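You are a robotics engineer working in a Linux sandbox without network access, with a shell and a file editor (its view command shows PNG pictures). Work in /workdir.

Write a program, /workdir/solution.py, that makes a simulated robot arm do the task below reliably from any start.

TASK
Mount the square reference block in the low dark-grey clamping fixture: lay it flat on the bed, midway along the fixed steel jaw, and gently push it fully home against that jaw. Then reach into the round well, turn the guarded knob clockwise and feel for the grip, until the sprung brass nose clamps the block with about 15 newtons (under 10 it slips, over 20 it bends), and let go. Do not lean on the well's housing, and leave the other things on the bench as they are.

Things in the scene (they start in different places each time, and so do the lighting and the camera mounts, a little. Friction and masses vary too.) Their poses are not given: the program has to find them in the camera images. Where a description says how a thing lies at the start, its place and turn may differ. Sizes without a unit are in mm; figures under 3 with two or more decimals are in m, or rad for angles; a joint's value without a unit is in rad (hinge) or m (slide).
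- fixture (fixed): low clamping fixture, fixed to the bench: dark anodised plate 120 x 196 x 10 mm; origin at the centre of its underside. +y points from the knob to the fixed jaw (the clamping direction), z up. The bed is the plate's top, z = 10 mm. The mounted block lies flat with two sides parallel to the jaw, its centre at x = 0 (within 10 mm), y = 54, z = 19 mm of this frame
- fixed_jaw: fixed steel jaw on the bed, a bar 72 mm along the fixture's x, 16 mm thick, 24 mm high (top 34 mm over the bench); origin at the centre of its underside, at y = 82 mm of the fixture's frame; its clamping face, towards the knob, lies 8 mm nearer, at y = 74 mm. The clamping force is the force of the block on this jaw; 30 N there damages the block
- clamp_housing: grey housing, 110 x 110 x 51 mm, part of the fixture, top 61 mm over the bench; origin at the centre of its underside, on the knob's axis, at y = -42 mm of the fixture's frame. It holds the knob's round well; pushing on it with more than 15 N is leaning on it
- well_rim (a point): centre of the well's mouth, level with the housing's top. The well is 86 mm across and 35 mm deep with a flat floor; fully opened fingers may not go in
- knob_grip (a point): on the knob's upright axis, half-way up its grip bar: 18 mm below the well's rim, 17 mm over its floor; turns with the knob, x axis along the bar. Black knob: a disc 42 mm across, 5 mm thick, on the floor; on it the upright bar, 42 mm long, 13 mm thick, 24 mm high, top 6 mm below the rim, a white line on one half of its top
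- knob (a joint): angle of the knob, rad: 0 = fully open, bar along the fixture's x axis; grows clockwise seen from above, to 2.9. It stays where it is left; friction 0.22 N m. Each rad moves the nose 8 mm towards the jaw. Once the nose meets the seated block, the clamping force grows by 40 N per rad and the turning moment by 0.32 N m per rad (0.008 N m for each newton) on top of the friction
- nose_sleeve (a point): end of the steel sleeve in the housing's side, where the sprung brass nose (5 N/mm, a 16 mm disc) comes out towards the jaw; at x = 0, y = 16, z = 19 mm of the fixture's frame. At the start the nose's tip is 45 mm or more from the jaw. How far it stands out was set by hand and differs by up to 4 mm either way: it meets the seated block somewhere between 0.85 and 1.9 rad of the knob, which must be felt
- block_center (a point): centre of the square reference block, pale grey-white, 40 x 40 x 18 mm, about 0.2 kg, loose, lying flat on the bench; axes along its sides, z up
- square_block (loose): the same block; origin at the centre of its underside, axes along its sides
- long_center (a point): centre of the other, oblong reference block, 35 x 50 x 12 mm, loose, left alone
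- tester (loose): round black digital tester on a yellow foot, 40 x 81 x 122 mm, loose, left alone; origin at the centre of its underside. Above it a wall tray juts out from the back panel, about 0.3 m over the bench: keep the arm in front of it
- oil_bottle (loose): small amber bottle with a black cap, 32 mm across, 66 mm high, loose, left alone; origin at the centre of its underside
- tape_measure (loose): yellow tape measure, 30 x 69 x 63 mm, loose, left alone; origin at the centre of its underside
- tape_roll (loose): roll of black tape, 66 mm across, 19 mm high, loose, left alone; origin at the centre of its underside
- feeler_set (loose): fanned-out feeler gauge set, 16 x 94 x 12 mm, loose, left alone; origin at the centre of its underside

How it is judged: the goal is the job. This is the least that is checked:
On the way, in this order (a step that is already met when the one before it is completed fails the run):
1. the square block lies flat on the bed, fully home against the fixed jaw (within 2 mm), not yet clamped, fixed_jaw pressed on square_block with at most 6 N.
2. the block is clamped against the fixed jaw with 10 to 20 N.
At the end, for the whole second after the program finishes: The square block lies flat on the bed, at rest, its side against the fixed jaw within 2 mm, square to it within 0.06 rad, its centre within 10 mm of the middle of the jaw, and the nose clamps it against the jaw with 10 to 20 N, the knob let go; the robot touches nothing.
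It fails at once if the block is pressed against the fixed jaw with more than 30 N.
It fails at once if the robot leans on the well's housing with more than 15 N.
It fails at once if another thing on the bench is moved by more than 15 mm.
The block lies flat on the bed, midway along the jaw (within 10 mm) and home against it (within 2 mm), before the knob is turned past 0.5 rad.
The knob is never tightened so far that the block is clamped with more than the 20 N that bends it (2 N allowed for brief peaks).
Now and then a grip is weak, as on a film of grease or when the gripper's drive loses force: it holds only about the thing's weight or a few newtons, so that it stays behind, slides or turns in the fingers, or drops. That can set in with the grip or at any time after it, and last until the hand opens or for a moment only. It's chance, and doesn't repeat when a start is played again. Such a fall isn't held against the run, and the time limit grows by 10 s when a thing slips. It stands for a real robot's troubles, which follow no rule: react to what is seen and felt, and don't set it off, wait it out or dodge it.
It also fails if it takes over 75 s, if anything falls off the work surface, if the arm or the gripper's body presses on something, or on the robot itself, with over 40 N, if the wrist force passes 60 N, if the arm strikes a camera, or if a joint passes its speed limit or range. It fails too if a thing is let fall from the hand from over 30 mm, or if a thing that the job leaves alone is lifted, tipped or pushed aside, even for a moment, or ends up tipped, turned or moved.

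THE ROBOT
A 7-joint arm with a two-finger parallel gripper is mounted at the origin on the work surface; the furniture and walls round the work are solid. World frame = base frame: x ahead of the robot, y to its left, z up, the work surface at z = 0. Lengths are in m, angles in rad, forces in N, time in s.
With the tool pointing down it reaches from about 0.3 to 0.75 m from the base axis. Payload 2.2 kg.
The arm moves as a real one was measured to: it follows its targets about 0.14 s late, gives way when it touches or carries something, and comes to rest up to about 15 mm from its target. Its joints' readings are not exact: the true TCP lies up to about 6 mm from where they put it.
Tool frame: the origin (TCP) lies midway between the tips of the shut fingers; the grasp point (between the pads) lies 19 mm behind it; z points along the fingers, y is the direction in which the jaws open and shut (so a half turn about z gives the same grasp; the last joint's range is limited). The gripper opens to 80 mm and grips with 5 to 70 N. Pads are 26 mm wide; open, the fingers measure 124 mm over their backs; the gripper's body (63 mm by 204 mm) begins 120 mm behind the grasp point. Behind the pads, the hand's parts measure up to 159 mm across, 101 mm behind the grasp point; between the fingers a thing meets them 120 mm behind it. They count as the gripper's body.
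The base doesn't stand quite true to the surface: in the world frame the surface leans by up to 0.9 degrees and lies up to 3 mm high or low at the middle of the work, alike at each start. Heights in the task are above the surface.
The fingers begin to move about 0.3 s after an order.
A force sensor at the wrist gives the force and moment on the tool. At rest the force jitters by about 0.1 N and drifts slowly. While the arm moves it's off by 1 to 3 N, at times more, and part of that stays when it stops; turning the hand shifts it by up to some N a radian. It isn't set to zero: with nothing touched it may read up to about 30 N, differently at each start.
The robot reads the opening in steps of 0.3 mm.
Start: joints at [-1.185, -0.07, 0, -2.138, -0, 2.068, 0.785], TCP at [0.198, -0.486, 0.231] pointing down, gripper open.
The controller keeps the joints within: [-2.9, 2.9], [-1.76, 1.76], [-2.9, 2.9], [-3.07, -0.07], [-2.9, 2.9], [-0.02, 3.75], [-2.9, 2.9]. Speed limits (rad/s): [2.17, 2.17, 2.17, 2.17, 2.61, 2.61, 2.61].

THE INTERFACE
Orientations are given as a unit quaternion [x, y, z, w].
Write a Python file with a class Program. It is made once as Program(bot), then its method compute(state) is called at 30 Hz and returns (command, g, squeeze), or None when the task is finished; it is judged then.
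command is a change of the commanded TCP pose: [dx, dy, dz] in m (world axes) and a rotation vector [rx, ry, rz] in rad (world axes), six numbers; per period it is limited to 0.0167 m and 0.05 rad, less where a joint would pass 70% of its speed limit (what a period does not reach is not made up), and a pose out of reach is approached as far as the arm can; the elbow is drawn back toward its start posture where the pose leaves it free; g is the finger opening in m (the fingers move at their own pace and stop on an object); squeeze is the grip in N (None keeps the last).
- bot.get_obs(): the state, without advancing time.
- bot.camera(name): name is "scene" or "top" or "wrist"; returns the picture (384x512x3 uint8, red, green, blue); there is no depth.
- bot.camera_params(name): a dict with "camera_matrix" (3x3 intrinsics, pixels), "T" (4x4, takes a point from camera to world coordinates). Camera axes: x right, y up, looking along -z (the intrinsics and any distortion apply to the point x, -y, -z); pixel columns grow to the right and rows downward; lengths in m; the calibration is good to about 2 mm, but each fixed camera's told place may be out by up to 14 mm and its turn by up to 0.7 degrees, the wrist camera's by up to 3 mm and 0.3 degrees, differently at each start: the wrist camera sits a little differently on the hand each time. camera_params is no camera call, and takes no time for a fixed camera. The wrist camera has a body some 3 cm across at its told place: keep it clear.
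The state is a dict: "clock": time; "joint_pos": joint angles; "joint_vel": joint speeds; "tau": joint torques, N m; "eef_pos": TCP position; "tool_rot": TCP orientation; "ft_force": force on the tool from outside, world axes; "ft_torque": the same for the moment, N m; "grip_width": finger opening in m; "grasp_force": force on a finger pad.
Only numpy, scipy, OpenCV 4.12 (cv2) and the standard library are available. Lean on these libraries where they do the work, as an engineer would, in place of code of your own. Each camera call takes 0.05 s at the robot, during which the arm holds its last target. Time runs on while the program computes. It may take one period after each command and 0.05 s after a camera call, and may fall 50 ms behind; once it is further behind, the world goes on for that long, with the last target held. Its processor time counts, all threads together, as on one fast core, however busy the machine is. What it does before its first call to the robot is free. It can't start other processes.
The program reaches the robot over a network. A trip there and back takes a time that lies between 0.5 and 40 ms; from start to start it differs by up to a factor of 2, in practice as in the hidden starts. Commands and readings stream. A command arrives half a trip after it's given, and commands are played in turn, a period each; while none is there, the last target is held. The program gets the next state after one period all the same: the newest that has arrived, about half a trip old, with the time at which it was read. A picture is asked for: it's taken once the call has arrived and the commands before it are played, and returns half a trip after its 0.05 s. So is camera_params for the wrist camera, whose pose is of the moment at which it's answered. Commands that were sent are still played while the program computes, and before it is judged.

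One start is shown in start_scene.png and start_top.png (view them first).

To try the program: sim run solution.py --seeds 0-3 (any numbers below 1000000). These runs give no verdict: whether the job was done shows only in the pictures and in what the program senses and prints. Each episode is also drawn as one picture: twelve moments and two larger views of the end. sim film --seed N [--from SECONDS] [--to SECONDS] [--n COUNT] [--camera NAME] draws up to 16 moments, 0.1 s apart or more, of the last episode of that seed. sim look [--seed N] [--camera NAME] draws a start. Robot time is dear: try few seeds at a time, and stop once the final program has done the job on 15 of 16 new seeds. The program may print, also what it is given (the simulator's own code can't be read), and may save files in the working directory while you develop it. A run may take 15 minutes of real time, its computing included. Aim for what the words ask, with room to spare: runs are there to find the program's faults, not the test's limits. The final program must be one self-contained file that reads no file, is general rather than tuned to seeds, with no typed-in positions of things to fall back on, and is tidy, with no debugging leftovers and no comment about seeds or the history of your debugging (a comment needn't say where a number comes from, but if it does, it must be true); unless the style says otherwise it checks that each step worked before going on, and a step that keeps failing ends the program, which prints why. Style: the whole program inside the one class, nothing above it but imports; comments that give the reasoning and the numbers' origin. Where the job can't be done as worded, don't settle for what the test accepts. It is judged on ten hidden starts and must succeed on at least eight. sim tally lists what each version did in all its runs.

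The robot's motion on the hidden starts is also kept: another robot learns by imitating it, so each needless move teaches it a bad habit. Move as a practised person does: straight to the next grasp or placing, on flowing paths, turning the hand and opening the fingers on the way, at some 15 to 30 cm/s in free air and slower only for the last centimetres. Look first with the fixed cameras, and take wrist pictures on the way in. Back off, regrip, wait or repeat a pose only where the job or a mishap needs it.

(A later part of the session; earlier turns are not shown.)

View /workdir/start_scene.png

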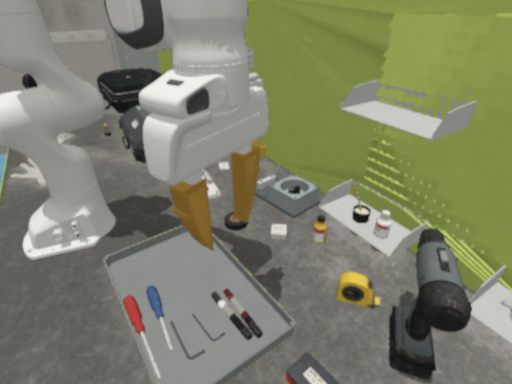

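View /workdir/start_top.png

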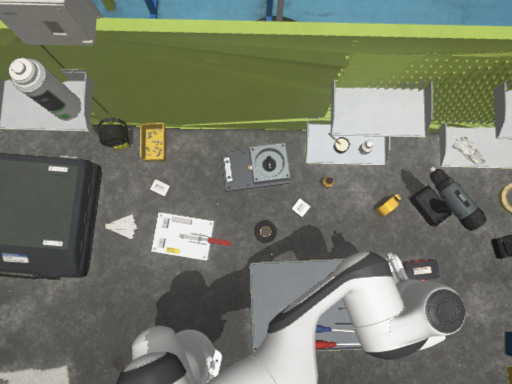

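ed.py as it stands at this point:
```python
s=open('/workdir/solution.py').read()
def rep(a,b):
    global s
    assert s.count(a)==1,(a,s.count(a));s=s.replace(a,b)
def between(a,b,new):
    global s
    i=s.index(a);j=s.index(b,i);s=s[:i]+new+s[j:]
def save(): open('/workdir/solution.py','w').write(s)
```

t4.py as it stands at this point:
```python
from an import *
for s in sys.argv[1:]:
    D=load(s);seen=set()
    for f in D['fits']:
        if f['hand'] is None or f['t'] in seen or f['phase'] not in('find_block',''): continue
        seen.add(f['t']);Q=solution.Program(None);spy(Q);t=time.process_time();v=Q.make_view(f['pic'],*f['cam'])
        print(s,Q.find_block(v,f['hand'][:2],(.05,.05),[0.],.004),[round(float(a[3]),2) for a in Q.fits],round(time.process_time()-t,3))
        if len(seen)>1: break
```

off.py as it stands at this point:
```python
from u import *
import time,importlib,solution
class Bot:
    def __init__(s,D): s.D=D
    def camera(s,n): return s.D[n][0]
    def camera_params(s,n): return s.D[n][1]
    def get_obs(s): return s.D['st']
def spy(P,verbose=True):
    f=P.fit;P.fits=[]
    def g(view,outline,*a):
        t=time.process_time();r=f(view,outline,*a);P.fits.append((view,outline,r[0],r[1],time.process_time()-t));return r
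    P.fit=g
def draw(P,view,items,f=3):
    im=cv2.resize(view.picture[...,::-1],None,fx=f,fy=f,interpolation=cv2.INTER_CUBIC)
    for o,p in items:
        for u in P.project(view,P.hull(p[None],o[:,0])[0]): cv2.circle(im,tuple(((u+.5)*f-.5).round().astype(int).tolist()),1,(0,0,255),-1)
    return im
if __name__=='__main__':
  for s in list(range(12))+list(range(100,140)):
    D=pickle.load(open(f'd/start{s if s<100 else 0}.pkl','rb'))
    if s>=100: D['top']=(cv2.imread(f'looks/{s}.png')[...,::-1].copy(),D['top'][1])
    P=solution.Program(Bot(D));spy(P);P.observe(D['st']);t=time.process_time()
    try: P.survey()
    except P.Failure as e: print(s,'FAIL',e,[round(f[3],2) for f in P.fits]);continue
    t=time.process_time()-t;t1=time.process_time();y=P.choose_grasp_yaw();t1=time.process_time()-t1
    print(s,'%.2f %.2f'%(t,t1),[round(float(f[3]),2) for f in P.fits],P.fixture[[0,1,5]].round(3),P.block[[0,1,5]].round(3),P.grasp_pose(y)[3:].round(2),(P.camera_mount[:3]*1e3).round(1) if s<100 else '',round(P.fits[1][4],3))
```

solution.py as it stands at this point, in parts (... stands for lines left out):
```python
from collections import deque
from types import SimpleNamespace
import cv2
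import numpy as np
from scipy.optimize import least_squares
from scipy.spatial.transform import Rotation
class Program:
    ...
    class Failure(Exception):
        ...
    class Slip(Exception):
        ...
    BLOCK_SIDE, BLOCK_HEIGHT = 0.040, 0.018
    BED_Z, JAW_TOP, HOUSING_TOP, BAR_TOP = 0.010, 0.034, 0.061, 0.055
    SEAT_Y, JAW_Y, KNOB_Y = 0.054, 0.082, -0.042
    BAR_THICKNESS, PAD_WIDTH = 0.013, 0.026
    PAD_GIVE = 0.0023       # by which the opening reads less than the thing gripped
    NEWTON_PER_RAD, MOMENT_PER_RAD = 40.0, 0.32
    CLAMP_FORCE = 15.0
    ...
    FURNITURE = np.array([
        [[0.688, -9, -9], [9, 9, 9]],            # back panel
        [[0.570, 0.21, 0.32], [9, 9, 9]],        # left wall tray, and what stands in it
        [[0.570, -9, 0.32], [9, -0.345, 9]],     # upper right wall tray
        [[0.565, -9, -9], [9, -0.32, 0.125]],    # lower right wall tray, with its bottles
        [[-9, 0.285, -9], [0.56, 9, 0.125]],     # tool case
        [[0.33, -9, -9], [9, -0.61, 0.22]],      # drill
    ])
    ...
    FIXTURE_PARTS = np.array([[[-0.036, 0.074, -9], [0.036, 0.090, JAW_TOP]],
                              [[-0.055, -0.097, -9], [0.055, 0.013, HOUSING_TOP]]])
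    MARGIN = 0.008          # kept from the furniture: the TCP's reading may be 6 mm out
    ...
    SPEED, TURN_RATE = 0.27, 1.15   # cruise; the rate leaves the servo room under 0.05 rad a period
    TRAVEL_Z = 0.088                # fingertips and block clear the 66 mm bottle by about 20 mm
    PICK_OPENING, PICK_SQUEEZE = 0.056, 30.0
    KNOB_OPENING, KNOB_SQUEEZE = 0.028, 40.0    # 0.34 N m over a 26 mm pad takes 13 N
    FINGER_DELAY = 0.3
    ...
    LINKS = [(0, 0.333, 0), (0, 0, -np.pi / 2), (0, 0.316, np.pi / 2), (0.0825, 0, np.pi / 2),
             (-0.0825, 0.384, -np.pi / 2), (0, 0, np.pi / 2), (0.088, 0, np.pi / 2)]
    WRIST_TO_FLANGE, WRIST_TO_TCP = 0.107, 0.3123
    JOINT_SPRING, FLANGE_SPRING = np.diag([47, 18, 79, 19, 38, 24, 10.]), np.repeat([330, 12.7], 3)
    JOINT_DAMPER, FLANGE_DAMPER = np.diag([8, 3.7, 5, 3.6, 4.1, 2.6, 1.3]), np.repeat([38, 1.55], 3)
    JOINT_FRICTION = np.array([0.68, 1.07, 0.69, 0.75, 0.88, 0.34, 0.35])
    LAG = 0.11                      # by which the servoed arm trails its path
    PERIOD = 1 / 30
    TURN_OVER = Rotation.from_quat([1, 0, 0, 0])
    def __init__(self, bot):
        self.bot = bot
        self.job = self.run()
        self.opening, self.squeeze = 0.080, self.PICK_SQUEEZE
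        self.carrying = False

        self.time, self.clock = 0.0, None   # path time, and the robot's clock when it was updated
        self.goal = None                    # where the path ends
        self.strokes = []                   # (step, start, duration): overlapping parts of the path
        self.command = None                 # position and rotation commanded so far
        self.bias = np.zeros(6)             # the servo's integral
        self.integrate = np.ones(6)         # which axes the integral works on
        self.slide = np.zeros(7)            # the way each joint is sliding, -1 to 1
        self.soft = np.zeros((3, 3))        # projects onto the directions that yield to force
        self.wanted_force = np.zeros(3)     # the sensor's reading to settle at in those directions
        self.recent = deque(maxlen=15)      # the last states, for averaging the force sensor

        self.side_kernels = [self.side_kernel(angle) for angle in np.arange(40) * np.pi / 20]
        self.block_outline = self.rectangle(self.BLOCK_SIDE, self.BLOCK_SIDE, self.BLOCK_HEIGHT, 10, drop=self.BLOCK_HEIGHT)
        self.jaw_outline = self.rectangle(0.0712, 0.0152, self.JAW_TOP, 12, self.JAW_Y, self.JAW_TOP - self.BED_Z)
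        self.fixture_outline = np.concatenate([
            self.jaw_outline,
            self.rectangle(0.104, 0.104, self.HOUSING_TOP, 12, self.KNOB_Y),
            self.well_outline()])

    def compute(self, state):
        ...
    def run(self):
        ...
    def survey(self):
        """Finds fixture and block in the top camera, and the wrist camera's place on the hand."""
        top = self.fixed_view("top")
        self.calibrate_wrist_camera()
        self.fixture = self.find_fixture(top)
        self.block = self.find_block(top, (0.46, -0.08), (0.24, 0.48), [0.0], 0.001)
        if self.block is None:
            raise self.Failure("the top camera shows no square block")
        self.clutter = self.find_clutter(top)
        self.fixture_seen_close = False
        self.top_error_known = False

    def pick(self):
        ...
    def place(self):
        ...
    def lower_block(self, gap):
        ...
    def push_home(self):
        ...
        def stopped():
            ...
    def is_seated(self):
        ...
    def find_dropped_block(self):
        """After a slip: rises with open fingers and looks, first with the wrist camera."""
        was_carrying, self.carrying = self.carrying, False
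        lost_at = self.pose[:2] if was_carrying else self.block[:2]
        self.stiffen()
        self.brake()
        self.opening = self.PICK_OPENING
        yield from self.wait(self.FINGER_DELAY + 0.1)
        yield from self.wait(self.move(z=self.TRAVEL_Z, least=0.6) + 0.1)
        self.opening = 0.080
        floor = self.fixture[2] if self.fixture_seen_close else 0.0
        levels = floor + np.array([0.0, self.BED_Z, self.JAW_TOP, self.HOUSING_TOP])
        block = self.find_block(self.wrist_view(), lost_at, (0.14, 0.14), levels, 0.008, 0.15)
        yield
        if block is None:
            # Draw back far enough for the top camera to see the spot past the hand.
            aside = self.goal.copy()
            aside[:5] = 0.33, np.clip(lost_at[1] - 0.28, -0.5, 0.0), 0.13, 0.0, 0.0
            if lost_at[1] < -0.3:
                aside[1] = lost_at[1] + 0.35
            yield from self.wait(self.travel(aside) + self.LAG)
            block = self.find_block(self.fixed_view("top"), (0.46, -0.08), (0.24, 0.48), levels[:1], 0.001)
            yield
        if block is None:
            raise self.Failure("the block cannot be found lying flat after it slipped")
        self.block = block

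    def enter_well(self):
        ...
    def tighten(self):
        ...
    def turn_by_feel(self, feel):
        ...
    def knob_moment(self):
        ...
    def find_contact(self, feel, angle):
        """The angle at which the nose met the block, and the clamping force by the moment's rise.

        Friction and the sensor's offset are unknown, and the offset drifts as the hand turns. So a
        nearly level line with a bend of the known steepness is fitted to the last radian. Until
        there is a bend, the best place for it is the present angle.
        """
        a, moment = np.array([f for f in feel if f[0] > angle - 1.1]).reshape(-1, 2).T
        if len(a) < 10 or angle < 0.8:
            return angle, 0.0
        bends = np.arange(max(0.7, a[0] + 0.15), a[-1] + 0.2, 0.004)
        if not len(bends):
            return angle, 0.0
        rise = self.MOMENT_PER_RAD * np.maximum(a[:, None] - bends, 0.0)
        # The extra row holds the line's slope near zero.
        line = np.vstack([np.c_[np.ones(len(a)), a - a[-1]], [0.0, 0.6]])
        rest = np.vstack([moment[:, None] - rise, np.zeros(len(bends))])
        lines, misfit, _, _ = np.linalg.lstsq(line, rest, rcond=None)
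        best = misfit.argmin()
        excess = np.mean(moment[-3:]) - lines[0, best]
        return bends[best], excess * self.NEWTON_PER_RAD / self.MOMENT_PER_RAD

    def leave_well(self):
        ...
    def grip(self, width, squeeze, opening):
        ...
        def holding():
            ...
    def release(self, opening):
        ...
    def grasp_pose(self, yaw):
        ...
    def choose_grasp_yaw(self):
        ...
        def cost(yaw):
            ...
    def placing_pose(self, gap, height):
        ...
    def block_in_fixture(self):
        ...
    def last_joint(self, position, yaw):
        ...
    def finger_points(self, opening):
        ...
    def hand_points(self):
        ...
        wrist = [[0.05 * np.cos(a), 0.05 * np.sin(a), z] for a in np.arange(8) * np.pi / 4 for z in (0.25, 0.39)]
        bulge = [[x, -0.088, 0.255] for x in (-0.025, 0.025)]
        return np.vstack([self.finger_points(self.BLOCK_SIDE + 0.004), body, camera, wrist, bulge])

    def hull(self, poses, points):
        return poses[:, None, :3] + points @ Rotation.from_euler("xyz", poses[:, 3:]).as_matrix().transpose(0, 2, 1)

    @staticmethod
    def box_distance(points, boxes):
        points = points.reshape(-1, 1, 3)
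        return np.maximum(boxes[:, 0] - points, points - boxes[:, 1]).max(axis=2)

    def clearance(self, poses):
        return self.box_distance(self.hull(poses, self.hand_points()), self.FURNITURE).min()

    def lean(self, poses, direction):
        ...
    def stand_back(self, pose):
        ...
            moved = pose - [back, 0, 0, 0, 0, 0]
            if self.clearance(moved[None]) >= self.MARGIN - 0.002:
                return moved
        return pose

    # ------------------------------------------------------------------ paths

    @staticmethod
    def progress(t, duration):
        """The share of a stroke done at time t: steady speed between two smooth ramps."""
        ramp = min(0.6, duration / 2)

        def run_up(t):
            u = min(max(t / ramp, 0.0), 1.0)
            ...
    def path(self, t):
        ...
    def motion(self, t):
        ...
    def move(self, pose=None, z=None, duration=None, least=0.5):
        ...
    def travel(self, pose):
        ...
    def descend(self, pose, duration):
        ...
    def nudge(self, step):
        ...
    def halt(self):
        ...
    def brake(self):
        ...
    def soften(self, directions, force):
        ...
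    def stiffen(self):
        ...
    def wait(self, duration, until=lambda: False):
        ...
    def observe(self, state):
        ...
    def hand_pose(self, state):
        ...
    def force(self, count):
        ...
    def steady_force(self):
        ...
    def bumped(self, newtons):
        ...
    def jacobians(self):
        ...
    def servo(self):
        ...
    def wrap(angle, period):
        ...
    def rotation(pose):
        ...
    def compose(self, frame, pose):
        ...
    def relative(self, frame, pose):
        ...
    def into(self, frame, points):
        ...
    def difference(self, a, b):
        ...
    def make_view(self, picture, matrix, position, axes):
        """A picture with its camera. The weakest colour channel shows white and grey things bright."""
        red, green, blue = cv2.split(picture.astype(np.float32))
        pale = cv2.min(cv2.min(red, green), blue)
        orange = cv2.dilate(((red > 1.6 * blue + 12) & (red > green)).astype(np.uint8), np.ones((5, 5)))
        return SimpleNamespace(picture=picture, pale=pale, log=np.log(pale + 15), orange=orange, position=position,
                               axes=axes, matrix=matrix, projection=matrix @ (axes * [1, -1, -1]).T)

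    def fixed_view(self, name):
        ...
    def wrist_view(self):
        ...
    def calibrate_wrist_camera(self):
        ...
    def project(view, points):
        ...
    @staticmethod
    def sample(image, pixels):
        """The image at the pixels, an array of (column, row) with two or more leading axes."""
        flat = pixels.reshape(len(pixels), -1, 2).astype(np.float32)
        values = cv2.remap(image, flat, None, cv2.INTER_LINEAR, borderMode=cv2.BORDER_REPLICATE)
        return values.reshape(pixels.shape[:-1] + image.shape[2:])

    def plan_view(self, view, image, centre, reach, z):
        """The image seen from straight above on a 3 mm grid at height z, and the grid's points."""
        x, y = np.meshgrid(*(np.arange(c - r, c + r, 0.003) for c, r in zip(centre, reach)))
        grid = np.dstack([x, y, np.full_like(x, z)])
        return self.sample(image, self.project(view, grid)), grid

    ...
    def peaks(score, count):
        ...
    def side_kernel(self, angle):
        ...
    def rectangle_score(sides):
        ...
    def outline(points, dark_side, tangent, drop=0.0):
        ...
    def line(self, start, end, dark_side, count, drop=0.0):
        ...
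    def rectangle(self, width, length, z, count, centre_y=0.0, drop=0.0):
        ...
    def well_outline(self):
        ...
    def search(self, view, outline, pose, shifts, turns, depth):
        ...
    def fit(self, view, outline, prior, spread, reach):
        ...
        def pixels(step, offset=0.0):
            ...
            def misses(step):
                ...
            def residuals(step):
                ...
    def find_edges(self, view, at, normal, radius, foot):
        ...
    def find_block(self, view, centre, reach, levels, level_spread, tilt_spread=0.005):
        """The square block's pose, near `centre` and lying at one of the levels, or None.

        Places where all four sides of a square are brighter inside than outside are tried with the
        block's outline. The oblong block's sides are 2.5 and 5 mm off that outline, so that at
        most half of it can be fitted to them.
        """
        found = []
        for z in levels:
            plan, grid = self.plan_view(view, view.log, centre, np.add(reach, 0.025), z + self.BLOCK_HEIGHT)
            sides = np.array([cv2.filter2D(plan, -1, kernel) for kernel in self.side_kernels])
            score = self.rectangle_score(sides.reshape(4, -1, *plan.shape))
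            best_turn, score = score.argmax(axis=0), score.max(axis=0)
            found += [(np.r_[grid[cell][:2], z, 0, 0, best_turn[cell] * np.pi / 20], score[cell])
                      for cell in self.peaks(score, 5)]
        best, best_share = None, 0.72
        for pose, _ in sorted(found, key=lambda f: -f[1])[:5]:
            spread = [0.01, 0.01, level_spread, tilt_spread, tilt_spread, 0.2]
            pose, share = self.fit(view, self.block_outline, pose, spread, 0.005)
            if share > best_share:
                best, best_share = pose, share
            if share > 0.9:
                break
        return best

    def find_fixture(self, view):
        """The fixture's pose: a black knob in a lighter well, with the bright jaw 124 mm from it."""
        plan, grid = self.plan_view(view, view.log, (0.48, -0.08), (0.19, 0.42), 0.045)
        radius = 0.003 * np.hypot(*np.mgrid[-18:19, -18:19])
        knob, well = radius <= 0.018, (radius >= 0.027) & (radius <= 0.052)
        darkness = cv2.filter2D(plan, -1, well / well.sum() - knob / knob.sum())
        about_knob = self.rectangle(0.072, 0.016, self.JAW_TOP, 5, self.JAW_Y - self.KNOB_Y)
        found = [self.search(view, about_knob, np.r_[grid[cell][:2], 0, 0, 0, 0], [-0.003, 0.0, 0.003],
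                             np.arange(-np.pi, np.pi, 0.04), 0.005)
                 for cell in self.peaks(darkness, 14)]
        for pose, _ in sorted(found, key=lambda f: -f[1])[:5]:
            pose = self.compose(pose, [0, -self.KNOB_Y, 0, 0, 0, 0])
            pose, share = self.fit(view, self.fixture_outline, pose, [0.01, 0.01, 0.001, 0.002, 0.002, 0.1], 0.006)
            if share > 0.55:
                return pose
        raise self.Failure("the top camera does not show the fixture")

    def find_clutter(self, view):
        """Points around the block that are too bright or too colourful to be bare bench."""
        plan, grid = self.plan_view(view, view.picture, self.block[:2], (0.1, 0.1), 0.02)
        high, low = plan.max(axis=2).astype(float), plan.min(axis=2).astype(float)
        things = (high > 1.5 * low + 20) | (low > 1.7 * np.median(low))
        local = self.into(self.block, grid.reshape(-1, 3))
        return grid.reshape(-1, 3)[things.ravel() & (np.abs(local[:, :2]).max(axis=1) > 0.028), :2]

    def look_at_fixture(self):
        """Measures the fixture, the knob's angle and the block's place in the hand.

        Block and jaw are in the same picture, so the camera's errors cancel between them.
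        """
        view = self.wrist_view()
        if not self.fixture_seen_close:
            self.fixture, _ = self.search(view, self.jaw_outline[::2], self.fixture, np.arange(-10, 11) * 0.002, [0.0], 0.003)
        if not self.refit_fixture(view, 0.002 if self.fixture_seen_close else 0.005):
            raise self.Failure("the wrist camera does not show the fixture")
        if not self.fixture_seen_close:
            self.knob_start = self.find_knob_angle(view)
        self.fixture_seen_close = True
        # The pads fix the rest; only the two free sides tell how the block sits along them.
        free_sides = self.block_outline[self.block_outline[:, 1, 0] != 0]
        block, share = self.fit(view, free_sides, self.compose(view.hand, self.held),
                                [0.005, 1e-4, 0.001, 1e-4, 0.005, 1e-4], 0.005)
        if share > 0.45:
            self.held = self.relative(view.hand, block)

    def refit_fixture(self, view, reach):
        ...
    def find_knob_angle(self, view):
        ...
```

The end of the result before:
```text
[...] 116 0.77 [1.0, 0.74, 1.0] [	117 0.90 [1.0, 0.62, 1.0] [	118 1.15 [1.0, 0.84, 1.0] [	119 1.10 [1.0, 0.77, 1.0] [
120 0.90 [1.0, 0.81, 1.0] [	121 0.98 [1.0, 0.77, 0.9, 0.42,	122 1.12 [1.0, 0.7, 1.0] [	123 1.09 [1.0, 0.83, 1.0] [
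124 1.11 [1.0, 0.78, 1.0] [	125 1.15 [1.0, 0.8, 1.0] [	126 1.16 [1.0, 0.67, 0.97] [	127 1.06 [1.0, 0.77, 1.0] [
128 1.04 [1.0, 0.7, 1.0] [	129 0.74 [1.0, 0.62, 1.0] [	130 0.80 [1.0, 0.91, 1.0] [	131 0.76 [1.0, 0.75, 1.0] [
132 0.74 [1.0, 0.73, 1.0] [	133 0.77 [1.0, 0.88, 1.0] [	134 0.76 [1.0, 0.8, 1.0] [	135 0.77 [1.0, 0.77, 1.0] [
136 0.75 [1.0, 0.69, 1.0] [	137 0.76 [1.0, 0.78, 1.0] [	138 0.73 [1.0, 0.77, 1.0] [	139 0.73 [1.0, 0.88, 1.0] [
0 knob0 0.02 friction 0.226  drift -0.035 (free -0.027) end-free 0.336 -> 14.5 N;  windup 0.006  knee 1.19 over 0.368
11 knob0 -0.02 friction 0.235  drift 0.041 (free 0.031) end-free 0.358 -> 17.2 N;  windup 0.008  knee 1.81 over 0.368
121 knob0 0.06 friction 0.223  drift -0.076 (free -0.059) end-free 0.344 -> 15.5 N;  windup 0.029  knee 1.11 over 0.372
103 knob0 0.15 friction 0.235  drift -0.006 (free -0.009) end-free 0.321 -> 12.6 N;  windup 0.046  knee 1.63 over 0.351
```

```bash
cd /workdir; python3 - <<'E'
from ed import *
between('''        found = []
        for z in levels:''','''        best, best_share = None''','''        found = []
        for z in levels:
            for turn in np.arange(10) * np.pi / 20:
                plan, to_world = self.plan_view(view, view.log, [*centre, z + self.BLOCK_HEIGHT], max(reach) + 0.04, turn)
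                # The block's sides lie 6 cells from its centre.
                sides = []
                for axis, band in enumerate((cv2.blur(plan, (9, 1)), cv2.blur(plan, (1, 9)))):
                    sides += [np.roll(band, 5 * way, axis) - np.roll(band, 7 * way, axis) for way in (-1, 1)]
                for point, score in self.peaks(self.rectangle_score(np.array(sides)), to_world, centre, reach, 3):
                    found.append((np.r_[point[:2], z, 0, 0, turn], score))
        places = []
        for pose, _ in sorted(found, key=lambda f: -f[1]):
            if all(np.linalg.norm((pose - other)[:3]) > 0.009 for other in places):
                places.append(pose)
''')
rep('for pose, _ in sorted(found, key=lambda f: -f[1])[:5]:\n            spread','for pose in places[:5]:\n            spread')
between('''    def plan_view(''','''    @staticmethod
    def rectangle_score''','''    def plan_view(self, view, image, centre, reach, turn=0.0):
        """The image as seen from straight above, in a level square about `centre`, and the matrix
        that takes (column, row, 1) to the world."""
        half = int(reach / self.CELL)
        axes = self.CELL * Rotation.from_euler("z", turn).as_matrix()[:, :2]
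        to_world = np.c_[axes, centre - axes @ [half, half]]
        to_picture = view.projection @ (to_world - np.outer(view.position, [0, 0, 1]))
        return cv2.warpPerspective(image, to_picture, (2 * half + 1,) * 2, borderMode=cv2.BORDER_REPLICATE,
                                   flags=cv2.INTER_LINEAR | cv2.WARP_INVERSE_MAP), to_world

    @staticmethod
    def peaks(score, to_world, centre, reach, count):
        """The highest local maxima of a plan view within `reach` of `centre`: (point, score)."""
        rows, columns = np.nonzero((score == cv2.dilate(score, np.ones((7, 7)))) & (score > 0.12))
        points = np.c_[columns, rows, np.ones(len(rows))] @ to_world.T
        inside = (np.abs(points[:, :2] - centre) <= reach).all(axis=1)
        return sorted(zip(points[inside], score[rows, columns][inside]), key=lambda peak: -peak[1])[:count]

''')
rep('''        self.side_kernels = [self.side_kernel(angle) for angle in np.arange(40) * np.pi / 20]
''','')
rep('''        plan, grid = self.plan_view(view, view.log, (0.48, -0.08), (0.19, 0.42), 0.045)
        radius = 0.003 * np.hypot(*np.mgrid[-18:19, -18:19])''','''        centre, reach = self.WORK_AREA
        plan, to_world = self.plan_view(view, view.log, [*centre, 0.045], max(reach))
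        radius = self.CELL * np.hypot(*np.mgrid[-16:17, -16:17])''')
rep('np.r_[grid[cell][:2], 0, 0, 0, 0]','np.r_[point[:2], 0, 0, 0, 0]')
rep('for cell in self.peaks(darkness, 14)]','for point, _ in self.peaks(darkness, to_world, centre, reach, 14)]')
between('''        plan, grid = self.plan_view(view, view.picture''','''    def look_at''','''        plan, to_world = self.plan_view(view, view.picture, self.block[:3] + [0, 0, 0.02], 0.1)
        high, low = plan.max(axis=2).astype(float), plan.min(axis=2).astype(float)
        rows, columns = np.nonzero((high > 1.5 * low + 20) | (low > 1.7 * np.median(low)))
        points = np.c_[columns, rows, np.ones(len(rows))] @ to_world.T
        return points[np.abs(self.into(self.block, points)[:, :2]).max(axis=1) > 0.028, :2]

''')
import ed
ed.s=ed.s.replace('(0.46, -0.08), (0.24, 0.48)','*self.WORK_AREA')
rep('log=np.log(pale + 15)','log=np.log((red + green + blue) / 3 + 15)')
rep('''    # Motion.''','''    # The part of the bench that is searched (centre, half sizes), and the plan views' cell.
    WORK_AREA = (0.47, -0.11), (0.21, 0.47)
    CELL = BLOCK_SIDE / 12

    # Motion.''')
rep('[0.0, 0.6]])','[0.0, 0.4]])')
save()
E
export OMP_NUM_THREADS=1; python3 t4.py 3 11 103 121 0; python3 off.py | sed 's/np.float64//g' | awk '{print $1,$2,$4,$5,$6,$7}' | paste - - - -
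```

```text
3 [ 0.5161 -0.4913 -0.0032  0.0001 -0.      0.8186] [1.0] 0.055
3 [ 0.5163 -0.4912 -0.002   0.0001 -0.0003  0.8205] [1.0] 0.051
11 [ 0.4015  0.1904 -0.0012 -0.0002 -0.      1.1037] [1.0] 0.046
103 [ 0.6139  0.0213 -0.0004  0.0005  0.0009  0.7089] [1.0] 0.035
121 [ 0.5064 -0.3693 -0.0028 -0.0002 -0.0003 -0.0395] [1.0] 0.039
0 [ 0.4799 -0.3004 -0.002  -0.0013 -0.0002  1.1855] [1.0] 0.041
0 None [0.57, 0.39, 0.25, 0.25, 0.32] 0.248
0 0.31 [1.0, 0.73, 1.0] [	1 0.30 [0.98, 0.84, 1.0] [	2 0.30 [1.0, 0.59, 1.0] [	3 0.30 [1.0, 0.68, 1.0] [
4 0.30 [0.98, 0.76, 1.0] [	5 0.30 [1.0, 0.84, 1.0] [	6 0.21 [1.0, 0.7, 1.0] [	7 0.18 [1.0, 0.73, 1.0] [
8 0.20 [1.0, 0.71, 1.0] [	9 0.20 [1.0, 0.71, 1.0] [	10 0.19 [1.0, 0.84, 1.0] [	11 0.20 [1.0, 0.79, 1.0] [
100 0.19 [1.0, 0.8, 1.0] [	101 0.18 [1.0, 0.86, 1.0] [	102 0.18 [1.0, 0.79, 1.0] [	103 0.18 [1.0, 0.8, 1.0] [
104 0.18 [1.0, 0.69, 1.0] [	105 0.18 [1.0, 0.8, 1.0] [	106 0.17 [1.0, 0.8, 1.0] [	107 0.18 [1.0, 0.8, 1.0] [
108 0.18 [1.0, 0.8, 1.0] [	109 0.18 [1.0, 0.7, 0.97] [	110 0.18 [1.0, 0.9, 1.0] [	111 0.18 [1.0, 0.67, 0.97] [
112 0.18 [1.0, 0.73, 1.0] [	113 0.17 [1.0, 0.8, 1.0] [	114 0.17 [1.0, 0.8, 1.0] [	115 0.17 [1.0, 0.79, 1.0] [
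116 0.18 [1.0, 0.74, 1.0] [	117 0.18 [1.0, 0.63, 1.0] [	118 0.19 [1.0, 0.84, 1.0] [	119 0.18 [1.0, 0.77, 1.0] [
120 0.18 [1.0, 0.81, 1.0] [	121 0.22 [1.0, 0.78, 0.9, 0.3,	122 0.18 [1.0, 0.7, 1.0] [	123 0.18 [1.0, 0.84, 1.0] [
124 0.18 [1.0, 0.78, 1.0] [	125 0.18 [1.0, 0.8, 1.0] [	126 0.19 [1.0, 0.66, 0.97] [	127 0.21 [1.0, 0.77, 1.0] [
128 0.18 [1.0, 0.71, 1.0] [	129 0.23 [1.0, 0.63, 1.0] [	130 0.19 [1.0, 0.9, 1.0] [	131 0.19 [1.0, 0.75, 1.0] [
132 0.19 [1.0, 0.72, 1.0] [	133 0.19 [1.0, 0.88, 1.0] [	134 0.19 [1.0, 0.8, 1.0] [	135 0.18 [1.0, 0.77, 1.0] [
136 0.19 [1.0, 0.68, 1.0] [	137 0.19 [1.0, 0.78, 1.0] [	138 0.18 [1.0, 0.77, 1.0] [	139 0.19 [1.0, 0.88, 1.0] [
```

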